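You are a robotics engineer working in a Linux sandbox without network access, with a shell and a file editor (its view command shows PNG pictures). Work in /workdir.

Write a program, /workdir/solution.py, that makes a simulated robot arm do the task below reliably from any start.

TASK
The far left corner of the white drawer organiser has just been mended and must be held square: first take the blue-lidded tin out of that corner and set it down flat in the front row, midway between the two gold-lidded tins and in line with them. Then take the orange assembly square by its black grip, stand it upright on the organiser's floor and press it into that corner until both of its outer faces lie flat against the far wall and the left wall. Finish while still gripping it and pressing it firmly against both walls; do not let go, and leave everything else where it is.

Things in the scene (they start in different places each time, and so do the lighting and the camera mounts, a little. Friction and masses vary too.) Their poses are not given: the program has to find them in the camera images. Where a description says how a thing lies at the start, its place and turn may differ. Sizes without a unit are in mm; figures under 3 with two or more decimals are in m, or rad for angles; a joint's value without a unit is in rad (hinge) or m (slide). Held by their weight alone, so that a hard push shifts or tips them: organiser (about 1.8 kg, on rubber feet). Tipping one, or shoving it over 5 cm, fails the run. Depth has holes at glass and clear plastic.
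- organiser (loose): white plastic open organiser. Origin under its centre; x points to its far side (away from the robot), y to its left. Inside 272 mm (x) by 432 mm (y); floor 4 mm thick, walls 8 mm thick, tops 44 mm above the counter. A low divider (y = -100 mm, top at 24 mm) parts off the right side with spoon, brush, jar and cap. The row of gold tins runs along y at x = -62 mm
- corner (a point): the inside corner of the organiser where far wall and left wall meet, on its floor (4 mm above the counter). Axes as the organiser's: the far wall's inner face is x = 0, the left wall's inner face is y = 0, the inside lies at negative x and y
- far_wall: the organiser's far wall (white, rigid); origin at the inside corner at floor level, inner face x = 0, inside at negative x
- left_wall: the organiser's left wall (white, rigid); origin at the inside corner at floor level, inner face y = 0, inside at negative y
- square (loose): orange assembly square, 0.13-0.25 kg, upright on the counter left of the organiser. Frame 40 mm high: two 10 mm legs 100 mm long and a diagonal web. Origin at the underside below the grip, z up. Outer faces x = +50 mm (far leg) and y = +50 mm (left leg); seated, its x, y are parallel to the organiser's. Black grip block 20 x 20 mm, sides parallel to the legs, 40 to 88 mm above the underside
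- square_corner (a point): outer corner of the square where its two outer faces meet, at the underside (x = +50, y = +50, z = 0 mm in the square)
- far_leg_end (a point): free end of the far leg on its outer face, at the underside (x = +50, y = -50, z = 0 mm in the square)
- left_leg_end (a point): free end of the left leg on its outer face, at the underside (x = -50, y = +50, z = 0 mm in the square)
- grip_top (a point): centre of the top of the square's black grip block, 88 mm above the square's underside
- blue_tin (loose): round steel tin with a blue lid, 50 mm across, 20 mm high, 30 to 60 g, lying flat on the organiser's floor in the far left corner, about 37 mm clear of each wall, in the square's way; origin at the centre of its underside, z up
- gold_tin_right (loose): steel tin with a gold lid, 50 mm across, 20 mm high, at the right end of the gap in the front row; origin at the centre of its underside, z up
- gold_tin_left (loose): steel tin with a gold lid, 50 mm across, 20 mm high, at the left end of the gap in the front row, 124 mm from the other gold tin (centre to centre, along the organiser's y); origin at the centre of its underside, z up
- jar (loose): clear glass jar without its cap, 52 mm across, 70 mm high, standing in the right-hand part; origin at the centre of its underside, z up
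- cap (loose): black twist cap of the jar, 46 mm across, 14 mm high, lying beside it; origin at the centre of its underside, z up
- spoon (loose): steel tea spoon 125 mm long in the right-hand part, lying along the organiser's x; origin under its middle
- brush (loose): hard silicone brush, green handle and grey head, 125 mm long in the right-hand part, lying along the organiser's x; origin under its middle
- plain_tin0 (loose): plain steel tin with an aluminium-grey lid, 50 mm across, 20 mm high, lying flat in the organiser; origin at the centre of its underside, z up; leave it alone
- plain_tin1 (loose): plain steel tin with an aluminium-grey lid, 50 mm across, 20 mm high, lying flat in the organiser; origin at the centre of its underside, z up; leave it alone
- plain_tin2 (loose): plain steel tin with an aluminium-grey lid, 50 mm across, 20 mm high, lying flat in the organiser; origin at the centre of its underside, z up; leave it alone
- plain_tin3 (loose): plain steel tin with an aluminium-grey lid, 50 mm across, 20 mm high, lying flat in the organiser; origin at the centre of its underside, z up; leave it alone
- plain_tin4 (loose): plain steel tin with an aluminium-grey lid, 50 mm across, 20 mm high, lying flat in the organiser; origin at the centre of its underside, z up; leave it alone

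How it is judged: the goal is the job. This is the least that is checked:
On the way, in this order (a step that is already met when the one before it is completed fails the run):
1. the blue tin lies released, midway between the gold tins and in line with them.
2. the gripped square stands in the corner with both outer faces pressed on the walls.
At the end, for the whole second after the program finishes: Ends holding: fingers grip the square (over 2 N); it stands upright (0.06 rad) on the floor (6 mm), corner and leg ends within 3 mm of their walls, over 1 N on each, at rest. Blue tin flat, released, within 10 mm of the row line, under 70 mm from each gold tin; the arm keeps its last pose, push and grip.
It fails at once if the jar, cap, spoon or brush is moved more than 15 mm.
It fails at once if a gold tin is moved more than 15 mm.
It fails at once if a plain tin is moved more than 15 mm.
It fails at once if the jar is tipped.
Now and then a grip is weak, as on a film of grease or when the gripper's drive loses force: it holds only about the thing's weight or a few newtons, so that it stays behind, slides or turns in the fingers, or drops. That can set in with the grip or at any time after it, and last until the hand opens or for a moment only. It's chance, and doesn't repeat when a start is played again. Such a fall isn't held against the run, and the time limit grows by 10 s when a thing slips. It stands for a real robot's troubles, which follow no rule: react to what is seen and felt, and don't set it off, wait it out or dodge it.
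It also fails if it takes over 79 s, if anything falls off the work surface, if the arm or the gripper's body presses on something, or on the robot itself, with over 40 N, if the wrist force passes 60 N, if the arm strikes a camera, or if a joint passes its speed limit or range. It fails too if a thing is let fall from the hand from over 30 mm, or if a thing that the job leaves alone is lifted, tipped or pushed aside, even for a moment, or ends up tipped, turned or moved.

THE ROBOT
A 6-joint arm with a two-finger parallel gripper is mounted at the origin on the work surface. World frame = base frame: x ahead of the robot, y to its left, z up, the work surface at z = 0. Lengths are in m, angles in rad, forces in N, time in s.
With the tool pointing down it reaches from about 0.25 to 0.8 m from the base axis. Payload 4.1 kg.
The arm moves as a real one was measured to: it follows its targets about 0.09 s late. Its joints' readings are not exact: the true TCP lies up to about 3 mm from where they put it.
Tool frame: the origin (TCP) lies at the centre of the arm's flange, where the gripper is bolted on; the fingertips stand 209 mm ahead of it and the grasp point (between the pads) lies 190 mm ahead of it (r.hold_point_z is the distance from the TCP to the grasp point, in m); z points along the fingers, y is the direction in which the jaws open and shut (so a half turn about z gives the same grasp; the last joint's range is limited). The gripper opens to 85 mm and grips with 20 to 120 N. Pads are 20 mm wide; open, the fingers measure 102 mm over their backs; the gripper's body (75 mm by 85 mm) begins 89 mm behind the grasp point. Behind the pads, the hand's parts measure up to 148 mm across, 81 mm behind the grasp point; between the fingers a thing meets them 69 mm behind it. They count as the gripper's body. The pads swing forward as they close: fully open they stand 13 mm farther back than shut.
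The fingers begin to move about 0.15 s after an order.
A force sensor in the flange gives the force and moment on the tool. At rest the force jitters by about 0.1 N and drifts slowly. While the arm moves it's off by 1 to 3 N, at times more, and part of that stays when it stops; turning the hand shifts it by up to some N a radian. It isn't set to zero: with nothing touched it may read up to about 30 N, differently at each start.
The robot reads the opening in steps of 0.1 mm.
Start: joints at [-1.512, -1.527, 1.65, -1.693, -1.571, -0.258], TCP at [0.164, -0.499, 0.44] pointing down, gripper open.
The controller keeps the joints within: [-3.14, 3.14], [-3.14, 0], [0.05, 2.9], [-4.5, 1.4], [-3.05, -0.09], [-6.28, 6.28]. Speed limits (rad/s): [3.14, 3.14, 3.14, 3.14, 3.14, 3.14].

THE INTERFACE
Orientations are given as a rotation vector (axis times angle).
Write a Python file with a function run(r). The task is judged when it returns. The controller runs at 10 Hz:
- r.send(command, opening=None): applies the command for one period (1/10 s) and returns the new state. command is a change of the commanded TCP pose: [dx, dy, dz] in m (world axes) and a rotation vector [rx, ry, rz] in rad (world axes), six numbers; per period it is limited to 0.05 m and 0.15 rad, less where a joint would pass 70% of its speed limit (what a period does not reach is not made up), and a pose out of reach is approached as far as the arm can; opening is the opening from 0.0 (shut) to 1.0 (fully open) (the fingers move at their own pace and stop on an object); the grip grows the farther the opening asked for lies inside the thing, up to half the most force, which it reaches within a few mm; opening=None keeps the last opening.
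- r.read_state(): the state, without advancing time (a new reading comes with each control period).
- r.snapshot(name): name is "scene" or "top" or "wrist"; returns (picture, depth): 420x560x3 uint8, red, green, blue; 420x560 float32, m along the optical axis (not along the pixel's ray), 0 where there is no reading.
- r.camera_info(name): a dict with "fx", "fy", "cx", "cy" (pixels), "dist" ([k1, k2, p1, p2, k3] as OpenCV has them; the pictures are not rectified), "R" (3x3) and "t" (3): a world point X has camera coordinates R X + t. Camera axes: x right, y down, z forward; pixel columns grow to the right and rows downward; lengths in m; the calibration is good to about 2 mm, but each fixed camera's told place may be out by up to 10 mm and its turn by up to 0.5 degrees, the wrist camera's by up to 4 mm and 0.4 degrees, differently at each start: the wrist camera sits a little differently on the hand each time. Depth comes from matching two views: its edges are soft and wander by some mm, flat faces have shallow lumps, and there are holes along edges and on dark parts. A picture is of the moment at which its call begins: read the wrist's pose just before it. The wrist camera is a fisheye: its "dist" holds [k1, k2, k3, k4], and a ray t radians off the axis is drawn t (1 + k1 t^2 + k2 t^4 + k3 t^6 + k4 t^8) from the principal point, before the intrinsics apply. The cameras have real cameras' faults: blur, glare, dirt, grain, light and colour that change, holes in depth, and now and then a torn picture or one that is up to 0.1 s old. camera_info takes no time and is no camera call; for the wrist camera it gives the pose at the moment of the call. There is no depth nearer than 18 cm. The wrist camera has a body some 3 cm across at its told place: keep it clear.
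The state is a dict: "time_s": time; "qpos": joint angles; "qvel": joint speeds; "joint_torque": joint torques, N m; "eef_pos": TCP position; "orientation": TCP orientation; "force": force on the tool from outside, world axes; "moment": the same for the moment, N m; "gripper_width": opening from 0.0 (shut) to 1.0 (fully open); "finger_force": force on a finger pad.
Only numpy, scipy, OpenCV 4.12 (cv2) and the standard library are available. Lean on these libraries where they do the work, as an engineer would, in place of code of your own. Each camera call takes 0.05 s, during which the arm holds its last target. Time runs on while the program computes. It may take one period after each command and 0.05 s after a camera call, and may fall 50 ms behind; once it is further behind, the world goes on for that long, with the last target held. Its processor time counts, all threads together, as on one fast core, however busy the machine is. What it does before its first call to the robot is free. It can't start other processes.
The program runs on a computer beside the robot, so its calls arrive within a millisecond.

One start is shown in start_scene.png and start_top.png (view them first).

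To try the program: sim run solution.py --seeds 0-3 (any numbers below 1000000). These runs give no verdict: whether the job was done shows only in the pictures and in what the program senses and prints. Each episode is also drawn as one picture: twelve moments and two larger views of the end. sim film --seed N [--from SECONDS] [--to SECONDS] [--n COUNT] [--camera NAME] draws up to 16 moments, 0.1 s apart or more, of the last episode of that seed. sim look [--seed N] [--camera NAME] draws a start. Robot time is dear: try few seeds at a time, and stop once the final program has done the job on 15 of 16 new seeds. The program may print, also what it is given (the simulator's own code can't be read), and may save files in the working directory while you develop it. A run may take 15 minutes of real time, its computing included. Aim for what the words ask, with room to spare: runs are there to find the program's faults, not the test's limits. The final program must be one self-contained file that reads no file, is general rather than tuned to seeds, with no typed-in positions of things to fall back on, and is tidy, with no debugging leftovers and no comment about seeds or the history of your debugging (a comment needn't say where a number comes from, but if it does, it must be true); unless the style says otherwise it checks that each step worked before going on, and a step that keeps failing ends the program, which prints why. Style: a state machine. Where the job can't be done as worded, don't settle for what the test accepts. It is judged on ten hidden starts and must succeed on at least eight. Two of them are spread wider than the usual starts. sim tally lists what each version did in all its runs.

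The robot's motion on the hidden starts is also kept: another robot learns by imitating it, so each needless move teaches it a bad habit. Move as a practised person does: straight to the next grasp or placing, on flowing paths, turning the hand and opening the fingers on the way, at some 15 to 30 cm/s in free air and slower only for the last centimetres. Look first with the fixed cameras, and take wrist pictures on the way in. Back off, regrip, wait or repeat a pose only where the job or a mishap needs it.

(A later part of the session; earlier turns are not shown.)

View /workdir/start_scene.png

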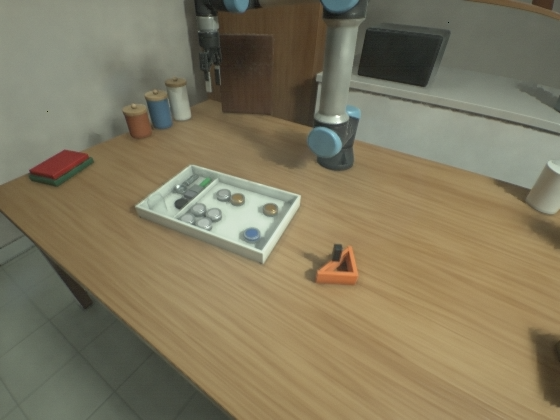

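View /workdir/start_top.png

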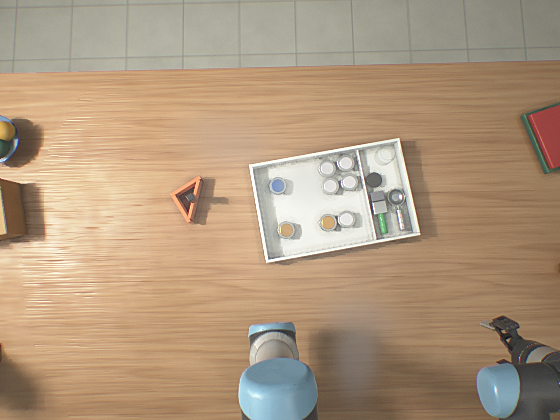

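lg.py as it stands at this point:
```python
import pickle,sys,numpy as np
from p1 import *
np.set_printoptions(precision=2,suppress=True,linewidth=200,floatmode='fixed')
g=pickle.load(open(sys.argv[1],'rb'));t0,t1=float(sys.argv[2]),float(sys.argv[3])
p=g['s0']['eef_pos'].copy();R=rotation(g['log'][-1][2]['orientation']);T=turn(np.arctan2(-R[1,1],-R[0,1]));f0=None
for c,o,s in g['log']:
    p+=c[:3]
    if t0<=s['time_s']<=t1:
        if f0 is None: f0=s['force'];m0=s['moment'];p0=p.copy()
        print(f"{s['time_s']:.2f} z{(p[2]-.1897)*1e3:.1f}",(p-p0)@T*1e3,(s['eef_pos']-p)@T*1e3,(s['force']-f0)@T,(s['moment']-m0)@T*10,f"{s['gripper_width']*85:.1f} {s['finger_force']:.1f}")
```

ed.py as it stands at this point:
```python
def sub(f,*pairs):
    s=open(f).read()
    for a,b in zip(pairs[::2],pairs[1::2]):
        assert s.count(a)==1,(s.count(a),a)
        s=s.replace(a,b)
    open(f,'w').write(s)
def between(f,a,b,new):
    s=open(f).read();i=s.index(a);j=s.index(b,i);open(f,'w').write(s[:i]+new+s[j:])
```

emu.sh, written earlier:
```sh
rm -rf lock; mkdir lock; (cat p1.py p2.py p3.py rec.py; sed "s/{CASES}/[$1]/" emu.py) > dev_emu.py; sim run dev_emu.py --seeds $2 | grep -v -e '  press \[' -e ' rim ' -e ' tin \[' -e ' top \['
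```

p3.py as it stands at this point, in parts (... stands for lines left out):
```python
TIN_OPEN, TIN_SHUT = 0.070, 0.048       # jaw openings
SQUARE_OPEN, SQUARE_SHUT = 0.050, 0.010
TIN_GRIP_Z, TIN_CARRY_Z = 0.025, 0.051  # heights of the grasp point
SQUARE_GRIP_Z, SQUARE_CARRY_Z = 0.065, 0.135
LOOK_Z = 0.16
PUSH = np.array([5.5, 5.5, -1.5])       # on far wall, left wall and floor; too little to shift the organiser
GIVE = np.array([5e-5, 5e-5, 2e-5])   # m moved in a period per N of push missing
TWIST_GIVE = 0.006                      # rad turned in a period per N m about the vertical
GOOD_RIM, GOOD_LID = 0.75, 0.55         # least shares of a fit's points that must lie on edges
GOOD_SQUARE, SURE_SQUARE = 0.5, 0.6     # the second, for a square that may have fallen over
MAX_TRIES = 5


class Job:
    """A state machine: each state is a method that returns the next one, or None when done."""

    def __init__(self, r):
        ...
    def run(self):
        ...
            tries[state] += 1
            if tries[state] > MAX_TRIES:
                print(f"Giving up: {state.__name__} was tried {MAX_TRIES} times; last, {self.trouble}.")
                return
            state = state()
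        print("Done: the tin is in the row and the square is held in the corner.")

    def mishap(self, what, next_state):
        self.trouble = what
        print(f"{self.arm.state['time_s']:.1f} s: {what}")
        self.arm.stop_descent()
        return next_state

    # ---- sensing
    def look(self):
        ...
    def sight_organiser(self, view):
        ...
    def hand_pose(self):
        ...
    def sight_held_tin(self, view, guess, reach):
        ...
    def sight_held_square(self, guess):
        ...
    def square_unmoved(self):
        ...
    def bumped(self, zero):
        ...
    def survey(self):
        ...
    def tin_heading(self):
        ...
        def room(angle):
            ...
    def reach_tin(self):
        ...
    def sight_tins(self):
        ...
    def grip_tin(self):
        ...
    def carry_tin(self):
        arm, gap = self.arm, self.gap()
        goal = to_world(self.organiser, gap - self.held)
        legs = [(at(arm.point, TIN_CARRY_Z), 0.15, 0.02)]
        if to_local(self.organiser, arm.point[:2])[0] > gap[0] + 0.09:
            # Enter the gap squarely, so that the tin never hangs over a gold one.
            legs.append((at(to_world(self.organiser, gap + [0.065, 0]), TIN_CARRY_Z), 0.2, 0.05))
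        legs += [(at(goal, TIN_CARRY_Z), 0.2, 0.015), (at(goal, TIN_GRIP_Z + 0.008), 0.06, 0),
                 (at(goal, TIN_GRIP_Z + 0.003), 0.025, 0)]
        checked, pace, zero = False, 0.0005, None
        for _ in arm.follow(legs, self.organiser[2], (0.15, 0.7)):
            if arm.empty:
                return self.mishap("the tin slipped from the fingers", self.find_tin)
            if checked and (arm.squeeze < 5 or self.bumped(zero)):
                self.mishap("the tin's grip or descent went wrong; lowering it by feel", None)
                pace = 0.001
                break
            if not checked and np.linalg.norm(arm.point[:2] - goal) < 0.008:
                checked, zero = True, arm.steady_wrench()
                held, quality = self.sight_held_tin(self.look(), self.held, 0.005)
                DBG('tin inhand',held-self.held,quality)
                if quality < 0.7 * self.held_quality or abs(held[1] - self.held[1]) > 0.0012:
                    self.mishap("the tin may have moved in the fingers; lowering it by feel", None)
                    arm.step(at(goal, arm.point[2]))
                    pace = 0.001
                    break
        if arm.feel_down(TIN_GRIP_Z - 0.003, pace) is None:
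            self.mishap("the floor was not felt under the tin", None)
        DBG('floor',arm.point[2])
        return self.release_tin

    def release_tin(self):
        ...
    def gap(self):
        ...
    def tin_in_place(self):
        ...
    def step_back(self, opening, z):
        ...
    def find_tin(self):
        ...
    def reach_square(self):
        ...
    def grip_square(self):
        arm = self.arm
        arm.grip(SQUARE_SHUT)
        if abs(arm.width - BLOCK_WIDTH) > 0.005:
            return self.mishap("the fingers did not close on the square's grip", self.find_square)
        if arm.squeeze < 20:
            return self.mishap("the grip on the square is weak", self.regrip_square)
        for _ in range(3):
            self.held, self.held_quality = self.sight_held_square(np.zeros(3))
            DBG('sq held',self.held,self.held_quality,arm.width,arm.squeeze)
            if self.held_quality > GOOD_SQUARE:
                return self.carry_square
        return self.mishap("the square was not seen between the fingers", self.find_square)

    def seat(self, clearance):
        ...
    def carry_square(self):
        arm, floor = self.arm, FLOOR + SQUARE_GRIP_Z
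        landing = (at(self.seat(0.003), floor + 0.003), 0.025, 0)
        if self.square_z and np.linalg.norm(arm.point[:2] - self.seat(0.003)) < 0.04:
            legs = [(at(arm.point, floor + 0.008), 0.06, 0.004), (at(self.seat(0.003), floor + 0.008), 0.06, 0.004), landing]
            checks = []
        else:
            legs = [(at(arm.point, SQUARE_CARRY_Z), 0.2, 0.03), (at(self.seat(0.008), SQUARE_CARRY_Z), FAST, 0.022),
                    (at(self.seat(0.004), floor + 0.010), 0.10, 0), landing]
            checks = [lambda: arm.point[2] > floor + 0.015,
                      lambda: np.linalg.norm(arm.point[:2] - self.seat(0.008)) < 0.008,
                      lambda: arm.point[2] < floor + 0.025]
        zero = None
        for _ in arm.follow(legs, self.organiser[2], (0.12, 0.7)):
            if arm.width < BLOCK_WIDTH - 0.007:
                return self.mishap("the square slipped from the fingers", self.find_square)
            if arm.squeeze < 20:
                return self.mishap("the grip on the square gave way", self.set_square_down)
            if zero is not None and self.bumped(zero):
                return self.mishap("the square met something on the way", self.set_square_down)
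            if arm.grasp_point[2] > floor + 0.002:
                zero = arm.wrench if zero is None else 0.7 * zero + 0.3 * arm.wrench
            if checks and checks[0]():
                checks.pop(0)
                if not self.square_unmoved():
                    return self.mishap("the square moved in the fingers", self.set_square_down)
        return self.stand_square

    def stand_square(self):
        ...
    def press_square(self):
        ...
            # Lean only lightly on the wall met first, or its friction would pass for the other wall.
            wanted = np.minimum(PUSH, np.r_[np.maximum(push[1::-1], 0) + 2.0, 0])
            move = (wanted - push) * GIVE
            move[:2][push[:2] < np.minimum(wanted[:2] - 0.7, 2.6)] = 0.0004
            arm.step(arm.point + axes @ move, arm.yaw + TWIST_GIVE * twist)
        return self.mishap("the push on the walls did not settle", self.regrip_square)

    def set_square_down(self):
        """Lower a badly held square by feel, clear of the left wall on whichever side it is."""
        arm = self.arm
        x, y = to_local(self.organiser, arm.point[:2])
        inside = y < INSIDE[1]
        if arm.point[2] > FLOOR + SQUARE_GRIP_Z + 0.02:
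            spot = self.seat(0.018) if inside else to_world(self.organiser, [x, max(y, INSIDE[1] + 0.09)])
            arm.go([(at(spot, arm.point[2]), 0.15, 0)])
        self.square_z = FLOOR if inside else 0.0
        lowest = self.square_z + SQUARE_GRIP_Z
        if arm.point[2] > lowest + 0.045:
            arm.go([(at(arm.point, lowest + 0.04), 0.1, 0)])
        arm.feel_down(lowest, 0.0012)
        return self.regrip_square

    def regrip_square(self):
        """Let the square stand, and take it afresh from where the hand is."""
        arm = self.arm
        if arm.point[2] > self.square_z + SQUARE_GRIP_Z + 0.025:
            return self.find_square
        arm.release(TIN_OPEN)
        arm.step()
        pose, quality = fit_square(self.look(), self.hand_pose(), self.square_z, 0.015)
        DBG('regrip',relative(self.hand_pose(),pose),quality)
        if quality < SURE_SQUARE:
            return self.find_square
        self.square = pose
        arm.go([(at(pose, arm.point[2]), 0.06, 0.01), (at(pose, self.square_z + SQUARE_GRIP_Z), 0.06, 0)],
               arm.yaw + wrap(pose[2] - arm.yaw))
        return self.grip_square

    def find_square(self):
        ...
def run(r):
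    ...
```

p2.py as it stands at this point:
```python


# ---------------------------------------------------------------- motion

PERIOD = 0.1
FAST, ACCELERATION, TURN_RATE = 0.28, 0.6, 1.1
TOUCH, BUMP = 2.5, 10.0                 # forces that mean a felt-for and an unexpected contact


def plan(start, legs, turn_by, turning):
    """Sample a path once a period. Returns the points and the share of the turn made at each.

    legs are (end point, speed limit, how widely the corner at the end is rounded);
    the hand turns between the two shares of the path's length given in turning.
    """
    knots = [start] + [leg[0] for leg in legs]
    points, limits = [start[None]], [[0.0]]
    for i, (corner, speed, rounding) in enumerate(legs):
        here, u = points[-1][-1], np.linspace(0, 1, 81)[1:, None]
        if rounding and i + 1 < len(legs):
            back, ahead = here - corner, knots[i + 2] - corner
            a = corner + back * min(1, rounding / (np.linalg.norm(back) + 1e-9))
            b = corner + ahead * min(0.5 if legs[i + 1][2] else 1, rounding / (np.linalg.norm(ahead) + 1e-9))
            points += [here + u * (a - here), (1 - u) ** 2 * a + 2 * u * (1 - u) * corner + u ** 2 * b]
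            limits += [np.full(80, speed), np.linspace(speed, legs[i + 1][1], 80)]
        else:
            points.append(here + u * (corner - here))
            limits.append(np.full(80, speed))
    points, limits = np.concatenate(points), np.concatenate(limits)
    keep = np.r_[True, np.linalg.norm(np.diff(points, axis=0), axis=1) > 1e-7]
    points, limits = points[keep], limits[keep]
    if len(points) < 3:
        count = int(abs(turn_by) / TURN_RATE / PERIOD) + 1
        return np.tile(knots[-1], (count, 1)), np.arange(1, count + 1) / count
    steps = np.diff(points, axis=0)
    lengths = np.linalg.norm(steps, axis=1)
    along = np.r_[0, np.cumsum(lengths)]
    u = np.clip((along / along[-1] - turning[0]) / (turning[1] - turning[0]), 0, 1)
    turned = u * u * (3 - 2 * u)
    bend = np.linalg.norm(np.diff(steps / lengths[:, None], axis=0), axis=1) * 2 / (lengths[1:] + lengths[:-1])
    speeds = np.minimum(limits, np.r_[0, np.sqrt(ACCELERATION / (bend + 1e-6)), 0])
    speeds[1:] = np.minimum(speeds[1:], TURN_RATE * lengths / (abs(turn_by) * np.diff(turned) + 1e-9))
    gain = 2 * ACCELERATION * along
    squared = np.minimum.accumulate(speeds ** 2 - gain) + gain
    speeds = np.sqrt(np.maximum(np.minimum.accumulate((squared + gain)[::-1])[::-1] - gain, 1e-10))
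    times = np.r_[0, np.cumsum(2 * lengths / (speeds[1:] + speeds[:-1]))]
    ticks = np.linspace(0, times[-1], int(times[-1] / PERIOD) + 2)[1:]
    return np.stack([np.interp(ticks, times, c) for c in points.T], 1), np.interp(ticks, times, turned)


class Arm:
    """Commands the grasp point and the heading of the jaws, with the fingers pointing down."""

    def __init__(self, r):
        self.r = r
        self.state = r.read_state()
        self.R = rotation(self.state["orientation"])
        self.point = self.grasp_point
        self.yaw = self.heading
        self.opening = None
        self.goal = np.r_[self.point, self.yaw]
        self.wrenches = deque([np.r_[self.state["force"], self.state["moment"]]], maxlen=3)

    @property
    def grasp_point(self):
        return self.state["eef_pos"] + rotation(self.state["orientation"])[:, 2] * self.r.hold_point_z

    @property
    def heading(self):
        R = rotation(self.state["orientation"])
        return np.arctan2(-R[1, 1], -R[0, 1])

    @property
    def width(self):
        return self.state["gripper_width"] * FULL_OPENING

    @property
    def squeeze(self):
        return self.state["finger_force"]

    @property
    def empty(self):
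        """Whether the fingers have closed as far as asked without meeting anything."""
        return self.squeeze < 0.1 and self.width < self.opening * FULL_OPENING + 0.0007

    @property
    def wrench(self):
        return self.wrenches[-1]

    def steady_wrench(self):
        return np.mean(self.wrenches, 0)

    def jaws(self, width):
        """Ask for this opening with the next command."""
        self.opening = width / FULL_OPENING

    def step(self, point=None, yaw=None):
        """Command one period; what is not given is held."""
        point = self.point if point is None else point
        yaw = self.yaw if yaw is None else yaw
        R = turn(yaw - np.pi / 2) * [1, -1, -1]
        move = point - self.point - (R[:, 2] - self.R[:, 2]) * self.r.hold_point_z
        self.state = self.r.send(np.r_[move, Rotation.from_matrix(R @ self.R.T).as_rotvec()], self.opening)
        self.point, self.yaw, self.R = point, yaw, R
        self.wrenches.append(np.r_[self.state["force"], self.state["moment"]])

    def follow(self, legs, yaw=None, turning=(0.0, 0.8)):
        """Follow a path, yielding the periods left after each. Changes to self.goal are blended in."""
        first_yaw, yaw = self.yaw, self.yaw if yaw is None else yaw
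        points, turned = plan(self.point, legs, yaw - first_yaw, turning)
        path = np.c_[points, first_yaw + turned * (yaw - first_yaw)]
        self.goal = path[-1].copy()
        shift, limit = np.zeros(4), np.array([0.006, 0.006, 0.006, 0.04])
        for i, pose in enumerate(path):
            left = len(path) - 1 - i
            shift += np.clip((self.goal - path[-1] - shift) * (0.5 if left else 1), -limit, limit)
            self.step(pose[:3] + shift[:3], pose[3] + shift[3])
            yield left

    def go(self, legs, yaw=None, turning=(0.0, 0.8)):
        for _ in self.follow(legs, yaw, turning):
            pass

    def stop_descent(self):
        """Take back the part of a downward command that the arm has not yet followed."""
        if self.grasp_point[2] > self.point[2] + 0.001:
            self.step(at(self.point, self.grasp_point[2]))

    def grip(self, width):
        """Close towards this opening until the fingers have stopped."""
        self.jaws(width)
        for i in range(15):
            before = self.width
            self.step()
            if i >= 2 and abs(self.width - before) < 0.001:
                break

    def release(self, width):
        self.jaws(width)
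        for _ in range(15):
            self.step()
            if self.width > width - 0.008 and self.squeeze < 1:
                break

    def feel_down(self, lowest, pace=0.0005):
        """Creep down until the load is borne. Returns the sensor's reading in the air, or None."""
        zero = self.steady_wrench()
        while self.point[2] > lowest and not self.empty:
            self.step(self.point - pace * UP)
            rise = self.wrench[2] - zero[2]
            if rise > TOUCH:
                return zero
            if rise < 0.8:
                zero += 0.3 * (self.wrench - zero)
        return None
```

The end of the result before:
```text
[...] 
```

```bash
cd /workdir; python3 lg.py d/r9534670453.pkl 11.6 22.5 | cut -c1-125 | awk '{print}' | sed 's/  */ /g'; echo; python3 lg.py d/r9521373856.pkl 11.3 13| sed 's/  */ /g'; echo;  python3 lg.py d/r9573052802.pkl 12.2 17| sed 's/  */ /g'
```

View /workdir/pics/film_30_21.png

```text
11.62 z135.0 [0.00 0.00 0.00] [-9.50 11.70 -0.61] [0.00 0.00 0.00] [0.00 0.00 0.00] 18.8 32.7
11.72 z135.0 [ 15.83 -19.13 0.00] [-12.58 15.51 -0.02] [ 0.58 0.02 -0.31] [ 0.05 -0.12 0.08] 18.8 32.7
11.82 z135.0 [ 33.43 -40.41 0.00] [-14.20 17.59 -0.00] [ 1.44 -0.43 1.73] [-0.22 -0.64 0.11] 18.8 32.7
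11.92 z135.0 [ 51.03 -61.69 0.00] [-14.38 17.82 -0.02] [ 0.07 -0.89 -0.34] [-0.74 -0.73 -0.03] 18.8 32.7
12.02 z135.0 [ 68.43 -82.72 0.00] [-14.23 17.64 -0.03] [0.56 0.27 1.33] [-0.94 -0.73 0.11] 18.8 32.8
12.12 z135.0 [ 82.95 -100.27 0.00] [-12.16 15.01 -0.06] [ 0.79 -2.12 1.57] [-1.38 -1.16 0.08] 18.8 32.8
12.22 z134.9 [ 93.76 -113.31 -0.14] [-9.25 11.30 -0.02] [ 1.06 -1.04 0.66] [-1.59 -1.45 0.08] 18.8 32.7
12.32 z131.4 [ 100.92 -121.42 -3.58] [-6.25 7.19 2.41] [ 1.63 -1.29 0.86] [-1.68 -1.45 0.18] 18.8 32.5
12.52 z133.8 [ 100.92 -121.42 -1.17] [-0.07 -0.06 -2.04] [ 1.82 -1.02 0.36] [-1.19 -0.72 -0.23] 18.8 31.6
12.62 z133.8 [ 100.25 -123.45 -1.17] [ 0.48 1.43 -0.38] [ 0.90 -0.92 1.00] [-0.53 -0.97 0.06] 18.8 31.6
12.72 z133.8 [ 98.26 -129.54 -1.17] [ 1.48 4.60 -0.14] [1.08 0.10 0.52] [-0.31 -0.87 0.18] 18.8 31.6
12.82 z133.8 [ 96.27 -135.63 -1.17] [ 1.60 5.02 -0.18] [ 1.87 -0.12 0.72] [-0.92 -0.70 0.05] 18.8 31.6
12.92 z133.8 [ 95.60 -137.66 -1.17] [ 0.70 2.11 -0.09] [ 1.24 -1.02 0.26] [-1.46 -0.52 0.05] 18.8 31.6
13.02 z131.8 [ 95.60 -137.66 -3.24] [0.08 0.20 1.42] [ 1.53 -0.95 0.66] [-1.16 -0.59 0.02] 18.8 31.6
13.12 z125.6 [ 95.60 -137.66 -9.44] [-0.01 -0.00 4.62] [ 1.11 -1.08 1.34] [-0.78 -0.85 -0.21] 18.8 31.6
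13.22 z117.3 [ 95.60 -137.66 -17.73] [ 0.01 -0.01 6.58] [ 0.82 -1.47 1.56] [-0.86 -0.79 -0.02] 18.8 31.6
13.32 z111.1 [ 95.60 -137.66 -23.93] [-0.02 -0.01 5.18] [ 1.38 -1.15 0.17] [-0.76 -0.60 -0.06] 18.8 31.6
13.42 z109.0 [ 95.60 -137.66 -26.00] [-0.01 -0.00 1.99] [ 1.60 -0.23 0.13] [-0.96 -0.62 -0.12] 18.8 31.6
13.52 z107.8 [ 95.60 -137.66 -27.20] [-0.03 0.00 0.90] [ 1.27 -1.27 0.26] [-0.92 -0.71 -0.06] 18.8 31.6
13.62 z106.6 [ 95.60 -137.66 -28.40] [-0.03 0.01 0.85] [ 1.79 -1.48 0.86] [-0.77 -0.69 -0.30] 18.8 31.6
13.72 z105.4 [ 95.60 -137.66 -29.60] [-0.02 -0.00 0.85] [ 1.48 -1.29 0.86] [-0.84 -0.57 -0.20] 18.8 31.6
13.82 z104.2 [ 95.60 -137.66 -30.80] [-0.02 -0.01 0.86] [ 1.30 -1.74 0.80] [-0.55 -0.79 -0.14] 18.8 32.1
13.92 z103.0 [ 95.60 -137.66 -32.00] [-0.03 0.00 0.87] [ 1.70 -1.90 0.63] [-0.68 -0.65 -0.19] 18.8 32.1
14.02 z101.8 [ 95.60 -137.66 -33.20] [-0.03 -0.00 0.87] [ 2.01 -1.13 0.80] [-0.78 -0.70 -0.25] 18.8 32.1
14.12 z100.6 [ 95.60 -137.66 -34.40] [-0.02 0.01 0.87] [ 1.89 -1.45 1.25] [-0.72 -0.66 -0.06] 18.8 32.1
14.22 z99.4 [ 95.60 -137.66 -35.60] [-0.03 -0.00 0.85] [ 1.61 -0.87 1.24] [-0.69 -0.64 -0.05] 18.8 32.1
14.32 z98.2 [ 95.60 -137.66 -36.80] [-0.03 0.01 0.87] [ 1.11 -1.38 0.95] [-0.68 -0.73 -0.15] 18.8 32.1
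14.42 z97.0 [ 95.60 -137.66 -38.00] [-0.02 -0.00 0.87] [ 1.27 -0.59 0.53] [-0.85 -0.79 -0.00] 18.8 32.1
14.52 z95.8 [ 95.60 -137.66 -39.20] [-0.03 -0.01 0.87] [ 1.68 -0.47 0.68] [-0.85 -0.69 0.08] 18.8 32.1
14.62 z94.6 [ 95.60 -137.66 -40.40] [-0.03 -0.00 0.86] [ 1.29 -0.74 0.58] [-0.61 -0.59 -0.06] 18.8 32.1
14.72 z93.4 [ 95.60 -137.66 -41.60] [-0.02 -0.00 0.87] [ 1.09 -1.19 0.90] [-0.88 -0.71 -0.05] 18.8 32.1
14.82 z92.2 [ 95.60 -137.66 -42.80] [-0.03 0.00 0.87] [ 1.12 -0.87 0.70] [-0.86 -0.68 -0.08] 18.8 32.1
14.92 z91.0 [ 95.60 -137.66 -44.00] [-0.03 0.01 0.87] [ 0.93 -0.96 0.94] [-0.80 -0.67 0.01] 18.8 32.1
15.02 z89.8 [ 95.60 -137.66 -45.20] [-0.03 -0.00 0.87] [ 1.39 -0.92 0.51] [-0.97 -0.74 0.04] 18.8 32.1
15.12 z88.6 [ 95.60 -137.66 -46.40] [-0.03 -0.00 0.86] [ 0.94 -0.95 0.70] [-0.71 -0.77 0.02] 18.8 32.1
15.22 z87.4 [ 95.60 -137.66 -47.60] [-0.02 -0.00 0.88] [ 0.96 -1.06 0.61] [-0.78 -0.73 0.08] 18.8 32.1
15.32 z86.2 [ 95.60 -137.66 -48.80] [-0.03 0.01 0.86] [ 1.63 -0.68 0.58] [-0.88 -0.55 -0.13] 18.8 32.1
15.42 z85.0 [ 95.60 -137.66 -50.00] [-0.03 -0.00 0.87] [ 1.70 -1.44 0.64] [-0.88 -0.53 0.04] 18.8 32.1
15.52 z83.8 [ 95.60 -137.66 -51.20] [-0.03 0.01 0.87] [ 1.60 -0.92 0.66] [-0.88 -0.76 0.07] 18.8 32.1
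15.62 z82.6 [ 95.60 -137.66 -52.40] [-0.02 -0.00 0.87] [ 1.39 -1.10 1.03] [-0.76 -0.65 -0.02] 18.8 32.1
15.72 z81.4 [ 95.60 -137.66 -53.60] [-0.03 -0.01 0.88] [ 1.85 -1.10 1.31] [-0.59 -0.89 -0.11] 18.8 32.1
15.82 z80.2 [ 95.60 -137.66 -54.80] [-0.03 -0.00 0.87] [ 1.25 -0.93 1.13] [-0.57 -0.83 -0.12] 18.8 32.1
15.92 z79.0 [ 95.60 -137.66 -56.00] [-0.03 0.01 0.86] [ 1.34 -0.79 0.90] [-0.83 -0.75 -0.03] 18.8 32.1
16.02 z77.8 [ 95.60 -137.66 -57.20] [-0.03 -0.00 0.87] [ 1.71 -0.78 0.63] [-0.85 -0.62 0.05] 18.8 32.1
16.12 z76.6 [ 95.60 -137.66 -58.40] [-0.03 -0.00 0.86] [ 1.91 -1.03 1.39] [-0.49 -0.80 -0.30] 18.8 32.1
16.22 z75.4 [ 95.60 -137.66 -59.60] [-0.03 0.01 0.86] [ 1.60 -0.48 0.75] [-0.73 -0.80 -0.05] 18.8 32.1
16.32 z74.2 [ 95.60 -137.66 -60.80] [-0.03 0.00 0.88] [ 1.42 -0.93 0.69] [-0.80 -0.74 0.13] 18.8 32.1
16.42 z73.0 [ 95.60 -137.66 -62.00] [-0.03 -0.00 0.86] [ 1.48 -0.69 0.62] [-0.80 -0.48 -0.15] 18.8 32.1
16.52 z71.8 [ 95.60 -137.66 -63.20] [ 0.01 -0.03 0.99] [ 0.89 -1.84 2.33] [-1.73 -0.99 -0.02] 18.8 32.1
16.62 z70.6 [ 95.60 -137.66 -64.40] [ 0.01 -0.03 1.01] [ 0.88 -1.50 2.31] [-1.67 -0.87 -0.01] 18.8 32.0
16.72 z69.4 [ 95.60 -137.66 -65.60] [ 0.01 -0.03 1.13] [-0.61 -1.20 6.25] [-0.92 3.30 0.05] 18.8 32.8
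16.82 z69.4 [ 95.60 -137.66 -65.60] [ 0.01 -0.02 0.34] [-0.58 -0.58 6.28] [-0.81 2.63 0.17] 18.8 33.7
16.92 z69.4 [ 95.60 -137.66 -65.60] [-0.01 -0.01 0.08] [ 1.02 -1.11 1.94] [-0.62 -0.92 0.03] 24.7 0.0
17.02 z69.4 [ 95.60 -137.66 -65.60] [-0.01 0.00 0.00] [ 0.72 -0.43 2.57] [-0.54 -1.03 0.13] 39.5 0.0
17.12 z69.4 [ 95.60 -137.66 -65.60] [-0.00 -0.00 0.00] [ 0.90 -0.72 2.43] [-0.74 -0.98 0.01] 54.5 0.0
17.22 z69.4 [ 95.60 -137.66 -65.60] [-0.00 -0.01 -0.01] [ 0.81 -0.64 2.58] [-0.60 -1.06 0.30] 69.0 0.0
17.32 z69.4 [ 95.60 -137.66 -65.60] [-0.01 -0.01 -0.01] [ 1.24 -1.03 2.42] [-0.72 -0.87 0.05] 70.0 0.0
17.47 z69.4 [ 95.25 -138.34 -65.65] [0.25 0.48 0.03] [ 1.45 -0.42 2.01] [-0.69 -0.85 -0.05] 70.0 0.0
17.57 z69.0 [ 94.99 -138.84 -66.00] [0.22 0.43 0.27] [ 1.17 -0.87 2.11] [-0.79 -0.95 -0.03] 70.0 0.0
17.67 z69.0 [ 94.99 -138.84 -66.00] [0.02 0.05 0.02] [ 1.44 -0.71 1.82] [-0.68 -0.70 0.04] 70.0 0.0
17.77 z69.0 [ 94.99 -138.84 -66.00] [-0.00 -0.01 -0.00] [ 1.48 -0.68 2.00] [-0.68 -0.81 0.04] 64.1 0.0
17.87 z69.0 [ 94.99 -138.84 -66.00] [-0.00 -0.01 0.01] [ 1.68 -0.64 1.81] [-0.74 -0.77 0.15] 49.1 0.0
17.97 z69.0 [ 94.99 -138.84 -66.00] [-0.00 0.00 0.01] [ 1.43 -0.47 2.09] [-0.76 -0.89 0.11] 34.3 0.0
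18.07 z69.0 [ 94.99 -138.84 -66.00] [ 0.01 -0.01 0.03] [-1.27 1.05 11.26] [ 2.40 6.05 -0.42] 19.4 11.0
18.17 z69.0 [ 94.99 -138.84 -66.00] [0.05 0.01 0.29] [ 0.69 -0.29 5.97] [-0.33 0.86 0.08] 17.7 60.8
18.27 z69.0 [ 94.99 -138.84 -66.00] [0.05 0.01 0.29] [ 1.03 -0.48 5.23] [-0.11 -0.86 0.01] 17.7 60.8
18.42 z71.4 [ 94.99 -138.84 -63.58] [-0.04 0.01 -1.83] [ 0.85 -1.02 0.72] [-0.58 -1.08 -0.02] 19.6 9.8
18.52 z70.2 [ 94.99 -138.84 -64.78] [ 0.02 -0.00 0.61] [ 1.29 -1.71 1.53] [-0.70 -0.10 -0.26] 19.6 8.8
18.62 z69.0 [ 94.99 -138.84 -65.98] [ 0.01 -0.00 1.05] [ 0.80 -1.09 3.05] [-0.77 -0.08 0.01] 19.6 8.7
18.72 z67.8 [ 94.99 -138.84 -67.18] [ 0.01 -0.01 1.07] [ 1.56 -1.10 2.84] [-0.64 -0.36 -0.10] 19.6 8.8
18.82 z67.8 [ 94.99 -138.84 -67.18] [ 0.00 -0.01 0.18] [ 1.91 -1.07 3.14] [-0.68 -1.22 -0.15] 19.6 8.7
18.92 z67.8 [ 94.99 -138.84 -67.18] [-0.00 0.00 0.02] [ 0.98 -1.06 2.34] [-0.48 -0.84 -0.09] 25.5 0.0
19.02 z67.8 [ 94.99 -138.84 -67.18] [-0.01 0.00 -0.01] [ 1.53 -1.02 2.05] [-0.53 -0.93 -0.01] 40.5 0.0
19.12 z67.8 [ 94.99 -138.84 -67.18] [-0.00 -0.00 0.00] [ 1.70 -0.92 2.38] [-0.65 -0.83 -0.21] 55.3 0.0
19.22 z67.8 [ 94.99 -138.84 -67.18] [-0.00 -0.00 0.00] [ 1.47 -1.01 2.16] [-0.62 -0.78 -0.12] 69.4 0.0
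19.32 z67.8 [ 94.99 -138.84 -67.18] [ 0.00 -0.01 0.00] [ 1.48 -1.07 2.27] [-0.50 -0.92 -0.20] 70.0 0.0
19.47 z68.3 [ 94.56 -138.97 -66.75] [ 0.30 0.07 -0.33] [ 1.92 -1.13 2.17] [-0.55 -0.87 -0.02] 70.0 0.0
19.57 z69.0 [ 94.49 -138.99 -66.00] [ 0.08 0.03 -0.61] [ 1.61 -0.89 1.87] [-0.45 -0.97 -0.16] 70.0 0.0
19.67 z69.0 [ 94.49 -138.99 -66.00] [ 0.01 -0.00 -0.08] [ 1.24 -1.57 1.95] [-0.62 -0.86 -0.09] 70.0 0.0
19.77 z69.0 [ 94.49 -138.99 -66.00] [-0.00 -0.00 0.00] [ 1.55 -1.16 1.91] [-0.61 -0.92 -0.04] 64.1 0.0
19.87 z69.0 [ 94.49 -138.99 -66.00] [-0.00 -0.00 -0.01] [ 1.74 -1.51 1.84] [-0.49 -0.96 -0.32] 49.1 0.0
19.97 z69.0 [ 94.49 -138.99 -66.00] [-0.00 -0.00 -0.01] [ 1.78 -1.51 2.12] [-0.54 -0.91 -0.00] 34.3 0.0
20.07 z69.0 [ 94.49 -138.99 -66.00] [ 0.01 -0.01 0.01] [-0.77 -0.02 11.16] [ 2.29 5.78 -0.70] 19.4 10.9
20.17 z69.0 [ 94.49 -138.99 -66.00] [0.05 0.00 0.30] [ 0.69 -1.00 5.48] [-0.07 0.90 -0.28] 17.7 60.8
20.27 z69.0 [ 94.49 -138.99 -66.00] [0.05 0.01 0.28] [ 1.16 -1.27 5.21] [ 0.21 -0.82 -0.33] 17.7 60.8
20.42 z71.5 [ 94.49 -138.99 -63.54] [-0.04 0.00 -1.85] [ 1.36 -1.39 0.62] [-0.60 -1.23 -0.10] 19.6 7.9
20.52 z70.3 [ 94.49 -138.99 -64.74] [0.01 0.01 0.60] [ 1.17 -1.17 1.86] [-0.76 0.23 -0.05] 19.7 7.2
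20.62 z69.1 [ 94.49 -138.99 -65.94] [0.01 0.00 1.05] [ 1.46 -1.53 2.60] [-0.78 -0.52 -0.26] 19.7 7.1
20.72 z67.9 [ 94.49 -138.99 -67.14] [ 0.01 -0.01 1.06] [ 1.37 -0.94 2.41] [-0.80 -0.69 -0.06] 19.7 7.1
20.82 z67.9 [ 94.49 -138.99 -67.14] [ 0.01 -0.01 0.18] [ 1.55 -1.50 2.68] [-0.66 -1.39 -0.11] 19.7 7.1
20.92 z67.9 [ 94.49 -138.99 -67.14] [-0.00 0.01 0.02] [ 1.35 -1.54 1.85] [-0.46 -0.91 -0.03] 25.6 0.0
21.02 z67.9 [ 94.49 -138.99 -67.14] [-0.00 -0.00 0.00] [ 1.12 -1.19 2.30] [-0.63 -0.78 0.01] 40.5 0.0
21.12 z67.9 [ 94.49 -138.99 -67.14] [-0.00 -0.01 -0.01] [ 1.11 -0.96 2.23] [-0.69 -0.82 0.01] 55.4 0.0
21.22 z67.9 [ 94.49 -138.99 -67.14] [ 0.00 -0.01 -0.00] [ 1.49 -1.04 2.60] [-0.59 -0.90 0.05] 69.4 0.0
21.32 z67.9 [ 94.49 -138.99 -67.14] [-0.00 -0.00 -0.01] [ 1.13 -1.21 1.99] [-0.48 -0.77 -0.11] 70.0 0.0
21.47 z68.3 [ 94.01 -139.08 -66.75] [ 0.33 0.06 -0.30] [ 1.12 -0.86 1.72] [-0.73 -0.89 0.12] 70.0 0.0
21.57 z69.0 [ 93.92 -139.10 -66.00] [ 0.10 0.01 -0.61] [ 1.20 -1.10 2.47] [-0.68 -0.74 -0.22] 70.0 0.0
21.67 z69.0 [ 93.92 -139.10 -66.00] [ 0.02 0.00 -0.07] [ 0.94 -0.70 2.14] [-0.66 -0.89 0.14] 70.0 0.0
21.77 z69.0 [ 93.92 -139.10 -66.00] [ 0.00 -0.00 0.01] [ 1.29 -0.79 1.86] [-0.65 -1.00 0.06] 64.1 0.0
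21.87 z69.0 [ 93.92 -139.10 -66.00] [-0.01 -0.00 -0.01] [ 1.05 -1.14 1.69] [-0.58 -1.22 0.07] 49.1 0.0
21.97 z69.0 [ 93.92 -139.10 -66.00] [-0.00 -0.00 0.00] [ 1.42 -1.02 2.26] [-0.66 -0.97 0.08] 34.3 0.0
22.07 z69.0 [ 93.92 -139.10 -66.00] [ 0.01 -0.01 0.03] [-1.48 0.64 11.31] [ 2.36 6.01 -0.27] 19.4 11.0
22.17 z69.0 [ 93.92 -139.10 -66.00] [0.05 0.01 0.28] [ 0.60 -0.82 5.43] [-0.18 0.72 -0.19] 17.7 60.8
22.27 z69.0 [ 93.92 -139.10 -66.00] [0.05 0.00 0.29] [ 0.78 -1.04 5.98] [-0.10 0.97 -0.12] 17.7 60.8
22.42 z71.5 [ 93.92 -139.10 -63.49] [-0.04 0.00 -1.81] [ 1.42 -1.17 0.45] [-0.91 -0.41 -0.09] 17.7 60.3

11.33 z65.0 [0.00 0.00 0.00] [0.05 0.02 2.65] [0.00 0.00 0.00] [0.00 0.00 0.00] 50.1 0.0
11.43 z65.0 [0.00 0.00 0.00] [-0.02 -0.02 0.20] [-0.04 -1.16 -0.62] [-0.09 -0.06 -0.01] 44.0 0.0
11.53 z65.0 [0.00 0.00 0.00] [-0.01 0.00 -0.04] [-0.20 -0.59 -0.55] [-0.23 -0.03 0.05] 29.2 0.0
11.63 z65.0 [0.00 0.00 0.00] [0.02 0.04 0.29] [-0.24 -0.23 3.08] [-0.61 2.85 -0.11] 17.7 61.7
11.73 z65.0 [0.00 0.00 0.00] [0.01 0.04 0.27] [-0.39 -0.34 2.31] [-0.05 1.62 -0.12] 17.7 61.4
11.88 z67.9 [0.00 0.00 2.93] [-0.05 -0.01 -2.20] [ 0.13 -0.53 -2.34] [-0.26 0.13 0.13] 19.3 16.6
11.98 z66.7 [0.00 0.00 1.73] [-0.00 0.03 0.55] [-0.60 -0.19 -0.82] [0.26 0.94 0.00] 19.6 8.5
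12.08 z65.5 [0.00 0.00 0.53] [-0.03 0.06 1.07] [-1.13 0.09 0.68] [0.60 1.18 0.03] 19.6 8.0
12.18 z64.3 [ 0.00 0.00 -0.67] [-0.02 0.04 1.07] [-1.37 -0.52 0.09] [0.67 1.04 0.08] 19.6 7.9
12.28 z64.3 [ 0.00 0.00 -0.67] [-0.03 0.04 0.18] [-0.88 -0.33 0.12] [0.34 0.97 0.08] 19.6 7.9
12.38 z64.3 [ 0.00 0.00 -0.67] [-0.01 0.01 0.02] [-0.26 -0.95 -0.29] [-0.19 0.06 0.09] 25.6 0.0
12.48 z64.3 [ 0.00 0.00 -0.67] [-0.01 0.01 -0.00] [-0.44 -0.57 -0.83] [-0.05 -0.12 0.02] 40.5 0.0
12.58 z64.3 [ 0.00 0.00 -0.67] [-0.00 0.00 -0.00] [-0.69 -0.43 -0.35] [-0.20 0.03 0.13] 55.4 0.0
12.68 z64.3 [ 0.00 0.00 -0.67] [-0.00 0.00 -0.00] [-0.45 -0.36 -0.34] [-0.20 -0.01 0.24] 69.4 0.0
12.78 z64.3 [ 0.00 0.00 -0.67] [-0.00 -0.01 -0.00] [-0.46 -0.39 -0.52] [-0.11 -0.11 0.01] 70.0 0.0
12.93 z65.0 [-0.78 0.05 0.00] [ 0.55 -0.04 -0.52] [-0.39 -0.82 -0.40] [-0.10 -0.04 0.05] 70.0 0.0

12.28 z135.0 [0.00 0.00 0.00] [-13.44 17.86 -0.15] [0.00 0.00 0.00] [0.00 0.00 0.00] 17.6 59.9
12.38 z135.0 [ 16.47 -21.43 0.00] [-13.44 17.89 -0.15] [-0.13 0.23 -1.82] [-0.09 -0.26 0.02] 17.6 59.9
12.47 z135.0 [ 32.93 -42.87 0.00] [-13.43 17.89 -0.21] [ 1.17 0.48 -0.61] [-0.08 -0.41 -0.03] 17.6 59.9
12.57 z135.0 [ 49.40 -64.30 0.00] [-13.44 17.88 -0.16] [ 0.74 -1.21 0.72] [ 0.08 -0.29 0.23] 17.6 59.9
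12.68 z135.0 [ 65.86 -85.74 0.00] [-13.44 17.88 -0.15] [ 0.04 -0.23 0.40] [ 0.06 -0.14 -0.09] 17.6 59.9
12.78 z135.0 [ 81.70 -106.36 0.00] [-12.99 17.29 -0.14] [0.62 0.64 1.43] [ 0.38 -0.41 0.15] 19.2 18.0
12.88 z135.0 [ 82.63 -108.54 0.00] [-2.27 3.65 -0.20] [ 1.82 -1.65 -0.28] [-3.29 -2.80 0.16] 17.2 65.8
12.97 z135.0 [ 85.38 -115.05 0.00] [-2.12 4.86 -0.28] [0.32 0.89 0.02] [ 0.55 -0.18 0.19] 17.2 65.8
13.07 z135.0 [ 89.94 -125.84 0.00] [-3.56 8.43 -0.20] [0.10 0.69 0.32] [0.95 0.11 0.14] 17.2 65.8
13.18 z135.0 [ 95.12 -138.09 0.00] [-4.19 9.99 -0.18] [0.40 1.33 0.10] [ 0.29 -0.22 0.21] 17.2 65.8
13.28 z135.0 [ 99.68 -148.87 0.00] [-3.81 9.09 -0.19] [ 0.40 0.58 -0.01] [-0.23 -0.28 0.26] 17.2 65.8
13.38 z135.0 [ 102.43 -155.38 0.00] [-2.45 5.81 -0.20] [ 0.52 -0.11 0.20] [-0.65 -0.36 0.05] 17.2 65.8
13.47 z135.0 [ 103.36 -157.57 0.00] [-0.96 2.22 -0.22] [ 0.69 0.28 -0.09] [-0.67 -0.58 0.10] 17.2 65.8
13.57 z132.8 [ 103.36 -157.57 -2.19] [-0.09 0.18 1.41] [1.11 0.84 0.65] [-0.27 -0.43 -0.19] 17.2 65.8
13.68 z126.3 [ 103.36 -157.57 -8.73] [-0.01 -0.01 4.81] [ 0.20 -0.18 0.12] [-0.01 -0.33 0.26] 17.2 65.8
13.78 z117.7 [ 103.36 -157.57 -17.27] [ 0.01 -0.01 6.72] [ 0.54 0.34 -0.10] [-0.21 -0.14 0.23] 17.2 65.8
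13.88 z111.2 [ 103.36 -157.57 -23.81] [-0.02 -0.01 5.40] [ 0.82 0.37 -0.12] [-0.01 -0.11 0.13] 17.2 65.8
13.97 z109.0 [ 103.36 -157.57 -26.00] [-0.02 -0.01 2.02] [ 0.72 0.52 -0.90] [ 0.04 -0.31 0.08] 17.2 65.8
14.07 z107.8 [ 103.36 -157.57 -27.20] [-0.04 -0.01 0.85] [ 0.72 -0.18 0.51] [ 0.20 -0.10 -0.08] 17.2 65.8
14.18 z106.6 [ 103.36 -157.57 -28.40] [-0.03 0.00 0.79] [ 1.03 0.61 -0.00] [ 0.17 -0.24 -0.25] 17.2 65.8
14.28 z105.4 [ 103.36 -157.57 -29.60] [-0.03 -0.01 0.79] [0.92 0.86 0.23] [ 0.05 -0.35 -0.15] 17.2 65.8
14.38 z104.2 [ 103.36 -157.57 -30.80] [-0.03 -0.00 0.80] [ 0.31 0.63 -0.31] [-0.10 -0.32 0.03] 17.2 65.8
14.47 z103.0 [ 103.36 -157.57 -32.00] [-0.03 -0.00 0.81] [0.27 0.22 0.08] [-0.02 -0.38 0.24] 17.2 65.8
14.57 z101.8 [ 103.36 -157.57 -33.20] [-0.03 0.00 0.80] [-0.02 0.04 0.02] [ 0.07 -0.25 0.24] 17.2 65.8
14.68 z100.6 [ 103.36 -157.57 -34.40] [-0.03 -0.01 0.80] [ 0.52 -0.47 -0.11] [-0.21 -0.24 0.14] 17.2 65.8
14.78 z99.4 [ 103.36 -157.57 -35.60] [-0.03 -0.01 0.79] [ 0.70 -0.18 -0.02] [ 0.01 -0.31 -0.11] 17.2 65.8
14.88 z98.2 [ 103.36 -157.57 -36.80] [-0.03 0.01 0.81] [ 0.83 -0.59 -0.28] [-0.07 -0.33 0.20] 17.2 65.8
14.97 z97.0 [ 103.36 -157.57 -38.00] [-0.03 -0.01 0.81] [ 1.02 -0.31 -0.00] [ 0.06 -0.14 0.12] 17.2 65.8
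15.07 z95.8 [ 103.36 -157.57 -39.20] [-0.03 -0.01 0.80] [ 0.82 -0.39 -0.28] [-0.14 -0.27 0.14] 17.2 65.8
15.18 z94.6 [ 103.36 -157.57 -40.40] [-0.03 -0.01 0.81] [ 0.46 -0.04 -0.16] [-0.02 -0.40 0.14] 17.2 65.8
15.28 z93.4 [ 103.36 -157.57 -41.60] [-0.03 -0.01 0.81] [ 0.70 -0.07 -0.40] [-0.13 -0.33 -0.10] 17.2 65.8
15.38 z92.2 [ 103.36 -157.57 -42.80] [-0.03 -0.01 0.80] [ 0.41 0.83 -0.03] [-0.13 -0.23 -0.02] 17.2 65.8
15.47 z91.0 [ 103.36 -157.57 -44.00] [-0.03 -0.00 0.81] [0.24 0.76 0.77] [ 0.08 -0.31 0.13] 17.2 65.8
15.57 z89.8 [ 103.36 -157.57 -45.20] [-0.04 -0.00 0.80] [0.39 0.49 0.63] [ 0.18 -0.06 0.07] 17.2 65.8
15.68 z88.6 [ 103.36 -157.57 -46.40] [-0.04 -0.01 0.81] [0.10 0.52 0.57] [ 0.10 -0.33 0.07] 17.2 65.8
15.78 z87.4 [ 103.36 -157.57 -47.60] [-0.04 -0.01 0.80] [ 0.48 -0.15 -0.24] [ 0.01 -0.12 -0.04] 17.2 65.8
15.88 z86.2 [ 103.36 -157.57 -48.80] [-0.04 -0.01 0.80] [ 0.29 0.08 -0.27] [-0.07 -0.19 0.06] 17.2 65.8
15.97 z85.0 [ 103.36 -157.57 -50.00] [-0.04 -0.01 0.81] [ 0.11 0.31 -0.24] [-0.17 -0.18 0.22] 17.2 65.8
16.07 z83.8 [ 103.36 -157.57 -51.20] [-0.04 -0.01 0.80] [ 0.48 0.68 -0.25] [ 0.01 -0.18 0.04] 17.2 65.8
16.18 z82.6 [ 103.36 -157.57 -52.40] [-0.04 -0.01 0.81] [ 0.50 0.26 -0.23] [ 0.09 -0.23 0.07] 17.2 65.8
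16.27 z81.4 [ 103.36 -157.57 -53.60] [-0.04 -0.01 0.80] [ 1.06 -0.25 0.29] [-0.03 -0.27 0.03] 17.2 65.8
16.38 z80.2 [ 103.36 -157.57 -54.80] [-0.04 0.00 0.80] [0.90 0.29 0.05] [ 0.17 -0.29 0.08] 17.2 65.8
16.48 z79.0 [ 103.36 -157.57 -56.00] [-0.03 -0.00 0.80] [1.08 0.42 0.21] [-0.08 -0.24 -0.41] 17.2 65.8
16.57 z77.8 [ 103.36 -157.57 -57.20] [-0.04 0.00 0.79] [0.19 0.72 0.11] [ 0.06 -0.18 0.10] 17.2 65.8
16.68 z76.6 [ 103.36 -157.57 -58.40] [-0.03 -0.01 0.80] [0.24 0.25 0.20] [ 0.11 -0.26 -0.07] 17.2 65.8
16.77 z75.4 [ 103.36 -157.57 -59.60] [-0.04 -0.00 0.81] [-0.12 0.51 0.29] [ 0.01 -0.18 0.28] 17.2 65.8
16.88 z74.2 [ 103.36 -157.57 -60.80] [-0.04 0.00 0.79] [0.16 0.22 0.08] [ 0.14 -0.29 0.21] 17.2 65.8
16.98 z73.0 [ 103.36 -157.57 -62.00] [-0.00 -0.03 0.95] [-0.95 -1.36 5.96] [-2.55 2.92 0.47] 17.2 66.5
```

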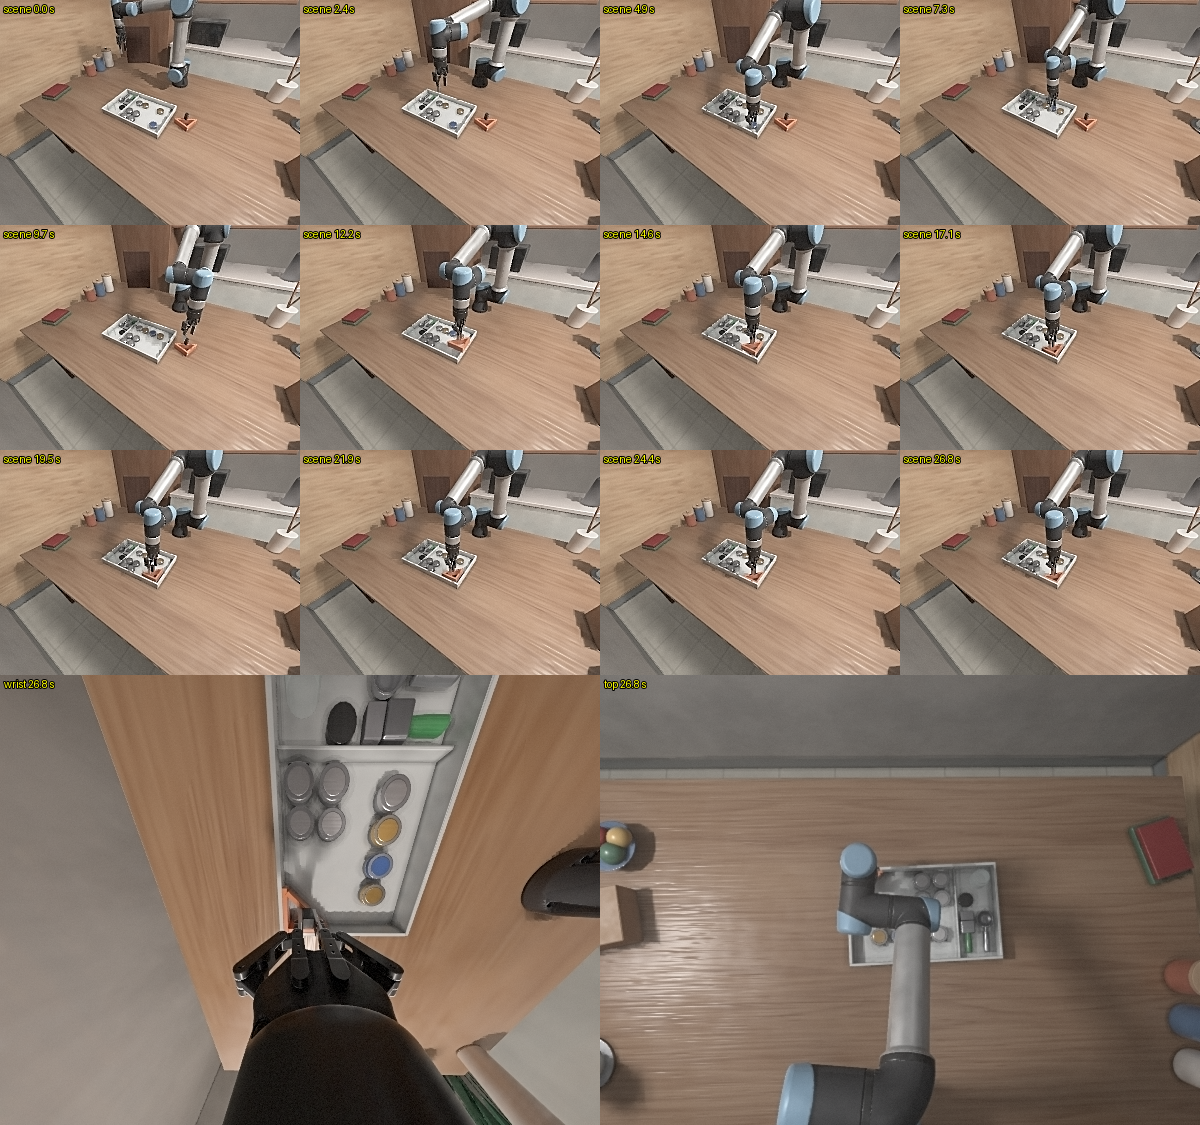

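```bash
cd /workdir; python3 - <<'E'
from ed import *
s=open('p3.py').read().replace("arm.squeeze < 20","arm.squeeze < FIRM");open('p3.py','w').write(s)
sub('p3.py',"MAX_TRIES = 5","FIRM = 45.0                             # a sound grip on the square squeezes with about 60 N\nMAX_TRIES = 7",
'''    def mishap(self, what, next_state):
        self.trouble''','''    def mishap(self, what, next_state=None):
        """Report a trouble, stop going down, and pass on the state that deals with it."""
        self.trouble''','by feel", None)\n                pace','by feel")\n                pace','fingers; lowering it by feel", None)','fingers; lowering it by feel")','under the tin", None)','under the tin")')
between('p3.py',"    def set_square_down(","    def regrip_square(",'''    def set_square_down(self):
        """Lower a badly held square by feel, clear of the left wall on whichever side is nearer."""
        arm = self.arm
        x, y = to_local(self.organiser, arm.point[:2])
        inside = y < INSIDE[1] + 0.04
        if arm.point[2] > SQUARE_GRIP_Z + WALL_TOP:
            spot = self.seat(0.018) if inside else to_world(self.organiser, [x, max(y, INSIDE[1] + 0.09)])
            arm.go([(at(spot, arm.point[2]), FAST, 0)])
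        self.square_z = FLOOR if inside else 0.0
        lowest = self.square_z + SQUARE_GRIP_Z
        if arm.point[2] > lowest + 0.025 and not arm.empty:
            pose, quality = self.sight_held_square(self.held)
            nearly_unmoved = quality > SURE_SQUARE and np.linalg.norm(pose[:2] - self.held[:2]) < 0.005
            sag = 0.02 if nearly_unmoved else 0.04
            arm.go([(at(arm.point, min(arm.point[2], lowest + sag)), 0.1, 0)])
        arm.feel_down(lowest, 0.0012)
        return self.regrip_square

''')
sub('p2.py',"def plan(start, legs, turn_by, turning):","def plan(start, velocity, legs, turn_by, turning):",
"    gain = 2 * ACC","    speeds[0] = max(0.0, velocity @ steps[0] / lengths[0])\n    gain = 2 * ACC",
"plan(self.point, legs","plan(self.point, self.velocity, legs","        self.opening = None\n","        self.velocity = np.zeros(3)\n        self.opening = 1.0\n",
"        self.point, self.yaw, self.R = point","        self.velocity = (point - self.point) / PERIOD\n        self.point, self.yaw, self.R = point")
E
bash emu.sh "('tin',2,3,52),('tin',10,2,52),('sq',46,2,24),('sq',30,1,20.3)" 30-33 | grep -v -e gold -e 'find ' -e 'sq \[' -e inhand
```

```text
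seed 30: ran (22.34 s, 0.24 s of it while the program computed)
  peaks (forces smoothed over 0.04 s; joint_speed as a share of its limit): {'wrist_N': 11.4, 'joint_speed': 0.36}
  printed:
    CASE ('sq', 46, 2, 24)
    held [0.0013 0.0005] 0.8214 -0.0001 1.0 [ 0.     -0.     -0.003  -0.0016 -0.004   0.    ] 0.0483 17.2512
    floor 0.0245
    placed [-0.0002  0.0001] 0.931
    sq held [ 0.0003  0.0003 -0.0017] 0.934 0.0177 61.1708
    floor 0.069
    16.3 s: the grip gave way while pressing
    regrip [-0.0003 -0.0002 -0.002 ] 0.8226
    sq held [ 0.0003  0.0002 -0.0017] 0.8679 0.0177 60.643
    floor 0.069
    Done: the tin is in the row and the square is held in the corner.
    /workdir/d/r9670763033.pkl
seed 31: ran (18.27 s, 0.42 s of it while the program computed)
  peaks (forces smoothed over 0.04 s; joint_speed as a share of its limit): {'wrist_N': 15.84, 'joint_speed': 0.25}
  printed:
    CASE ('sq', 30, 1, 20.3)
    held [-0.0012  0.0004] 0.9286 -0.0005 1.0 [-0.     -0.     -0.0005  0.0017 -0.001   0.    ] 0.0483 17.2595
    floor 0.0245
    placed [ 0.0002 -0.    ] 0.8667
    sq held [-0.0002  0.0002 -0.0021] 0.8981 0.0177 61.3443
    floor 0.069
    Done: the tin is in the row and the square is held in the corner.
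    /workdir/d/r9666980689.pkl
seed 32: ran (21.57 s, 0.22 s of it while the program computed)
  peaks (forces smoothed over 0.04 s; joint_speed as a share of its limit): {'wrist_N': 14.61, 'joint_speed': 0.29}
  printed:
    CASE ('tin', 2, 3, 52)
    held [0.0017 0.0004] 0.9643 -0.0003 0.9753 [-0.     -0.     -0.     -0.0017 -0.0015  0.    ] 0.0483 17.2466
    5.6 s: the tin slipped from the fingers
    found [0.077  0.1539] 0.9365
    held [-0.0001  0.0007] 0.9643 -0.0002 0.9875 [-0.      0.0017  0.0002 -0.0029 -0.0026  0.    ] 0.0483 17.2559
    floor 0.0245
    placed [0.0004 0.0002] 0.9355
    sq held [-0.      0.0001 -0.014 ] 0.8519 0.0177 61.4815
    floor 0.069
    Done: the tin is in the row and the square is held in the corner.
    /workdir/d/r9671143204.pkl
seed 33: ran (22.21 s, 0.26 s of it while the program computed)
  peaks (forces smoothed over 0.04 s; joint_speed as a share of its limit): {'wrist_N': 13.16, 'joint_speed': 0.3}
  printed:
    CASE ('tin', 10, 2, 52)
    held [0.0013 0.0007] 0.9286 -0.0002 1.0 [-0.     -0.     -0.0022 -0.0011 -0.002   0.    ] 0.0483 17.23
    6.3 s: the tin slipped from the fingers
    found [-0.0214  0.0692] 0.8906
    held [-0.0001  0.0007] 0.9286 -0.0003 0.9884 [-0.      0.0013 -0.0017 -0.0026 -0.003   0.    ] 0.0483 17.2421
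    floor 0.0245
    placed [0.0004 0.0001] 0.931
    sq held [-0.0002 -0.0001 -0.0062] 0.8962 0.0177 60.6596
    floor 0.069
    Done: the tin is in the row and the square is held in the corner.
    /workdir/d/r9670383935.pkl
seed 30 drawn, picture: /workdir/pics/film_34_30.png
seed 31 drawn, picture: /workdir/pics/film_34_31.png
seed 32 drawn, picture: /workdir/pics/film_34_32.png
seed 33 drawn, picture: /workdir/pics/film_34_33.png
4 run
```

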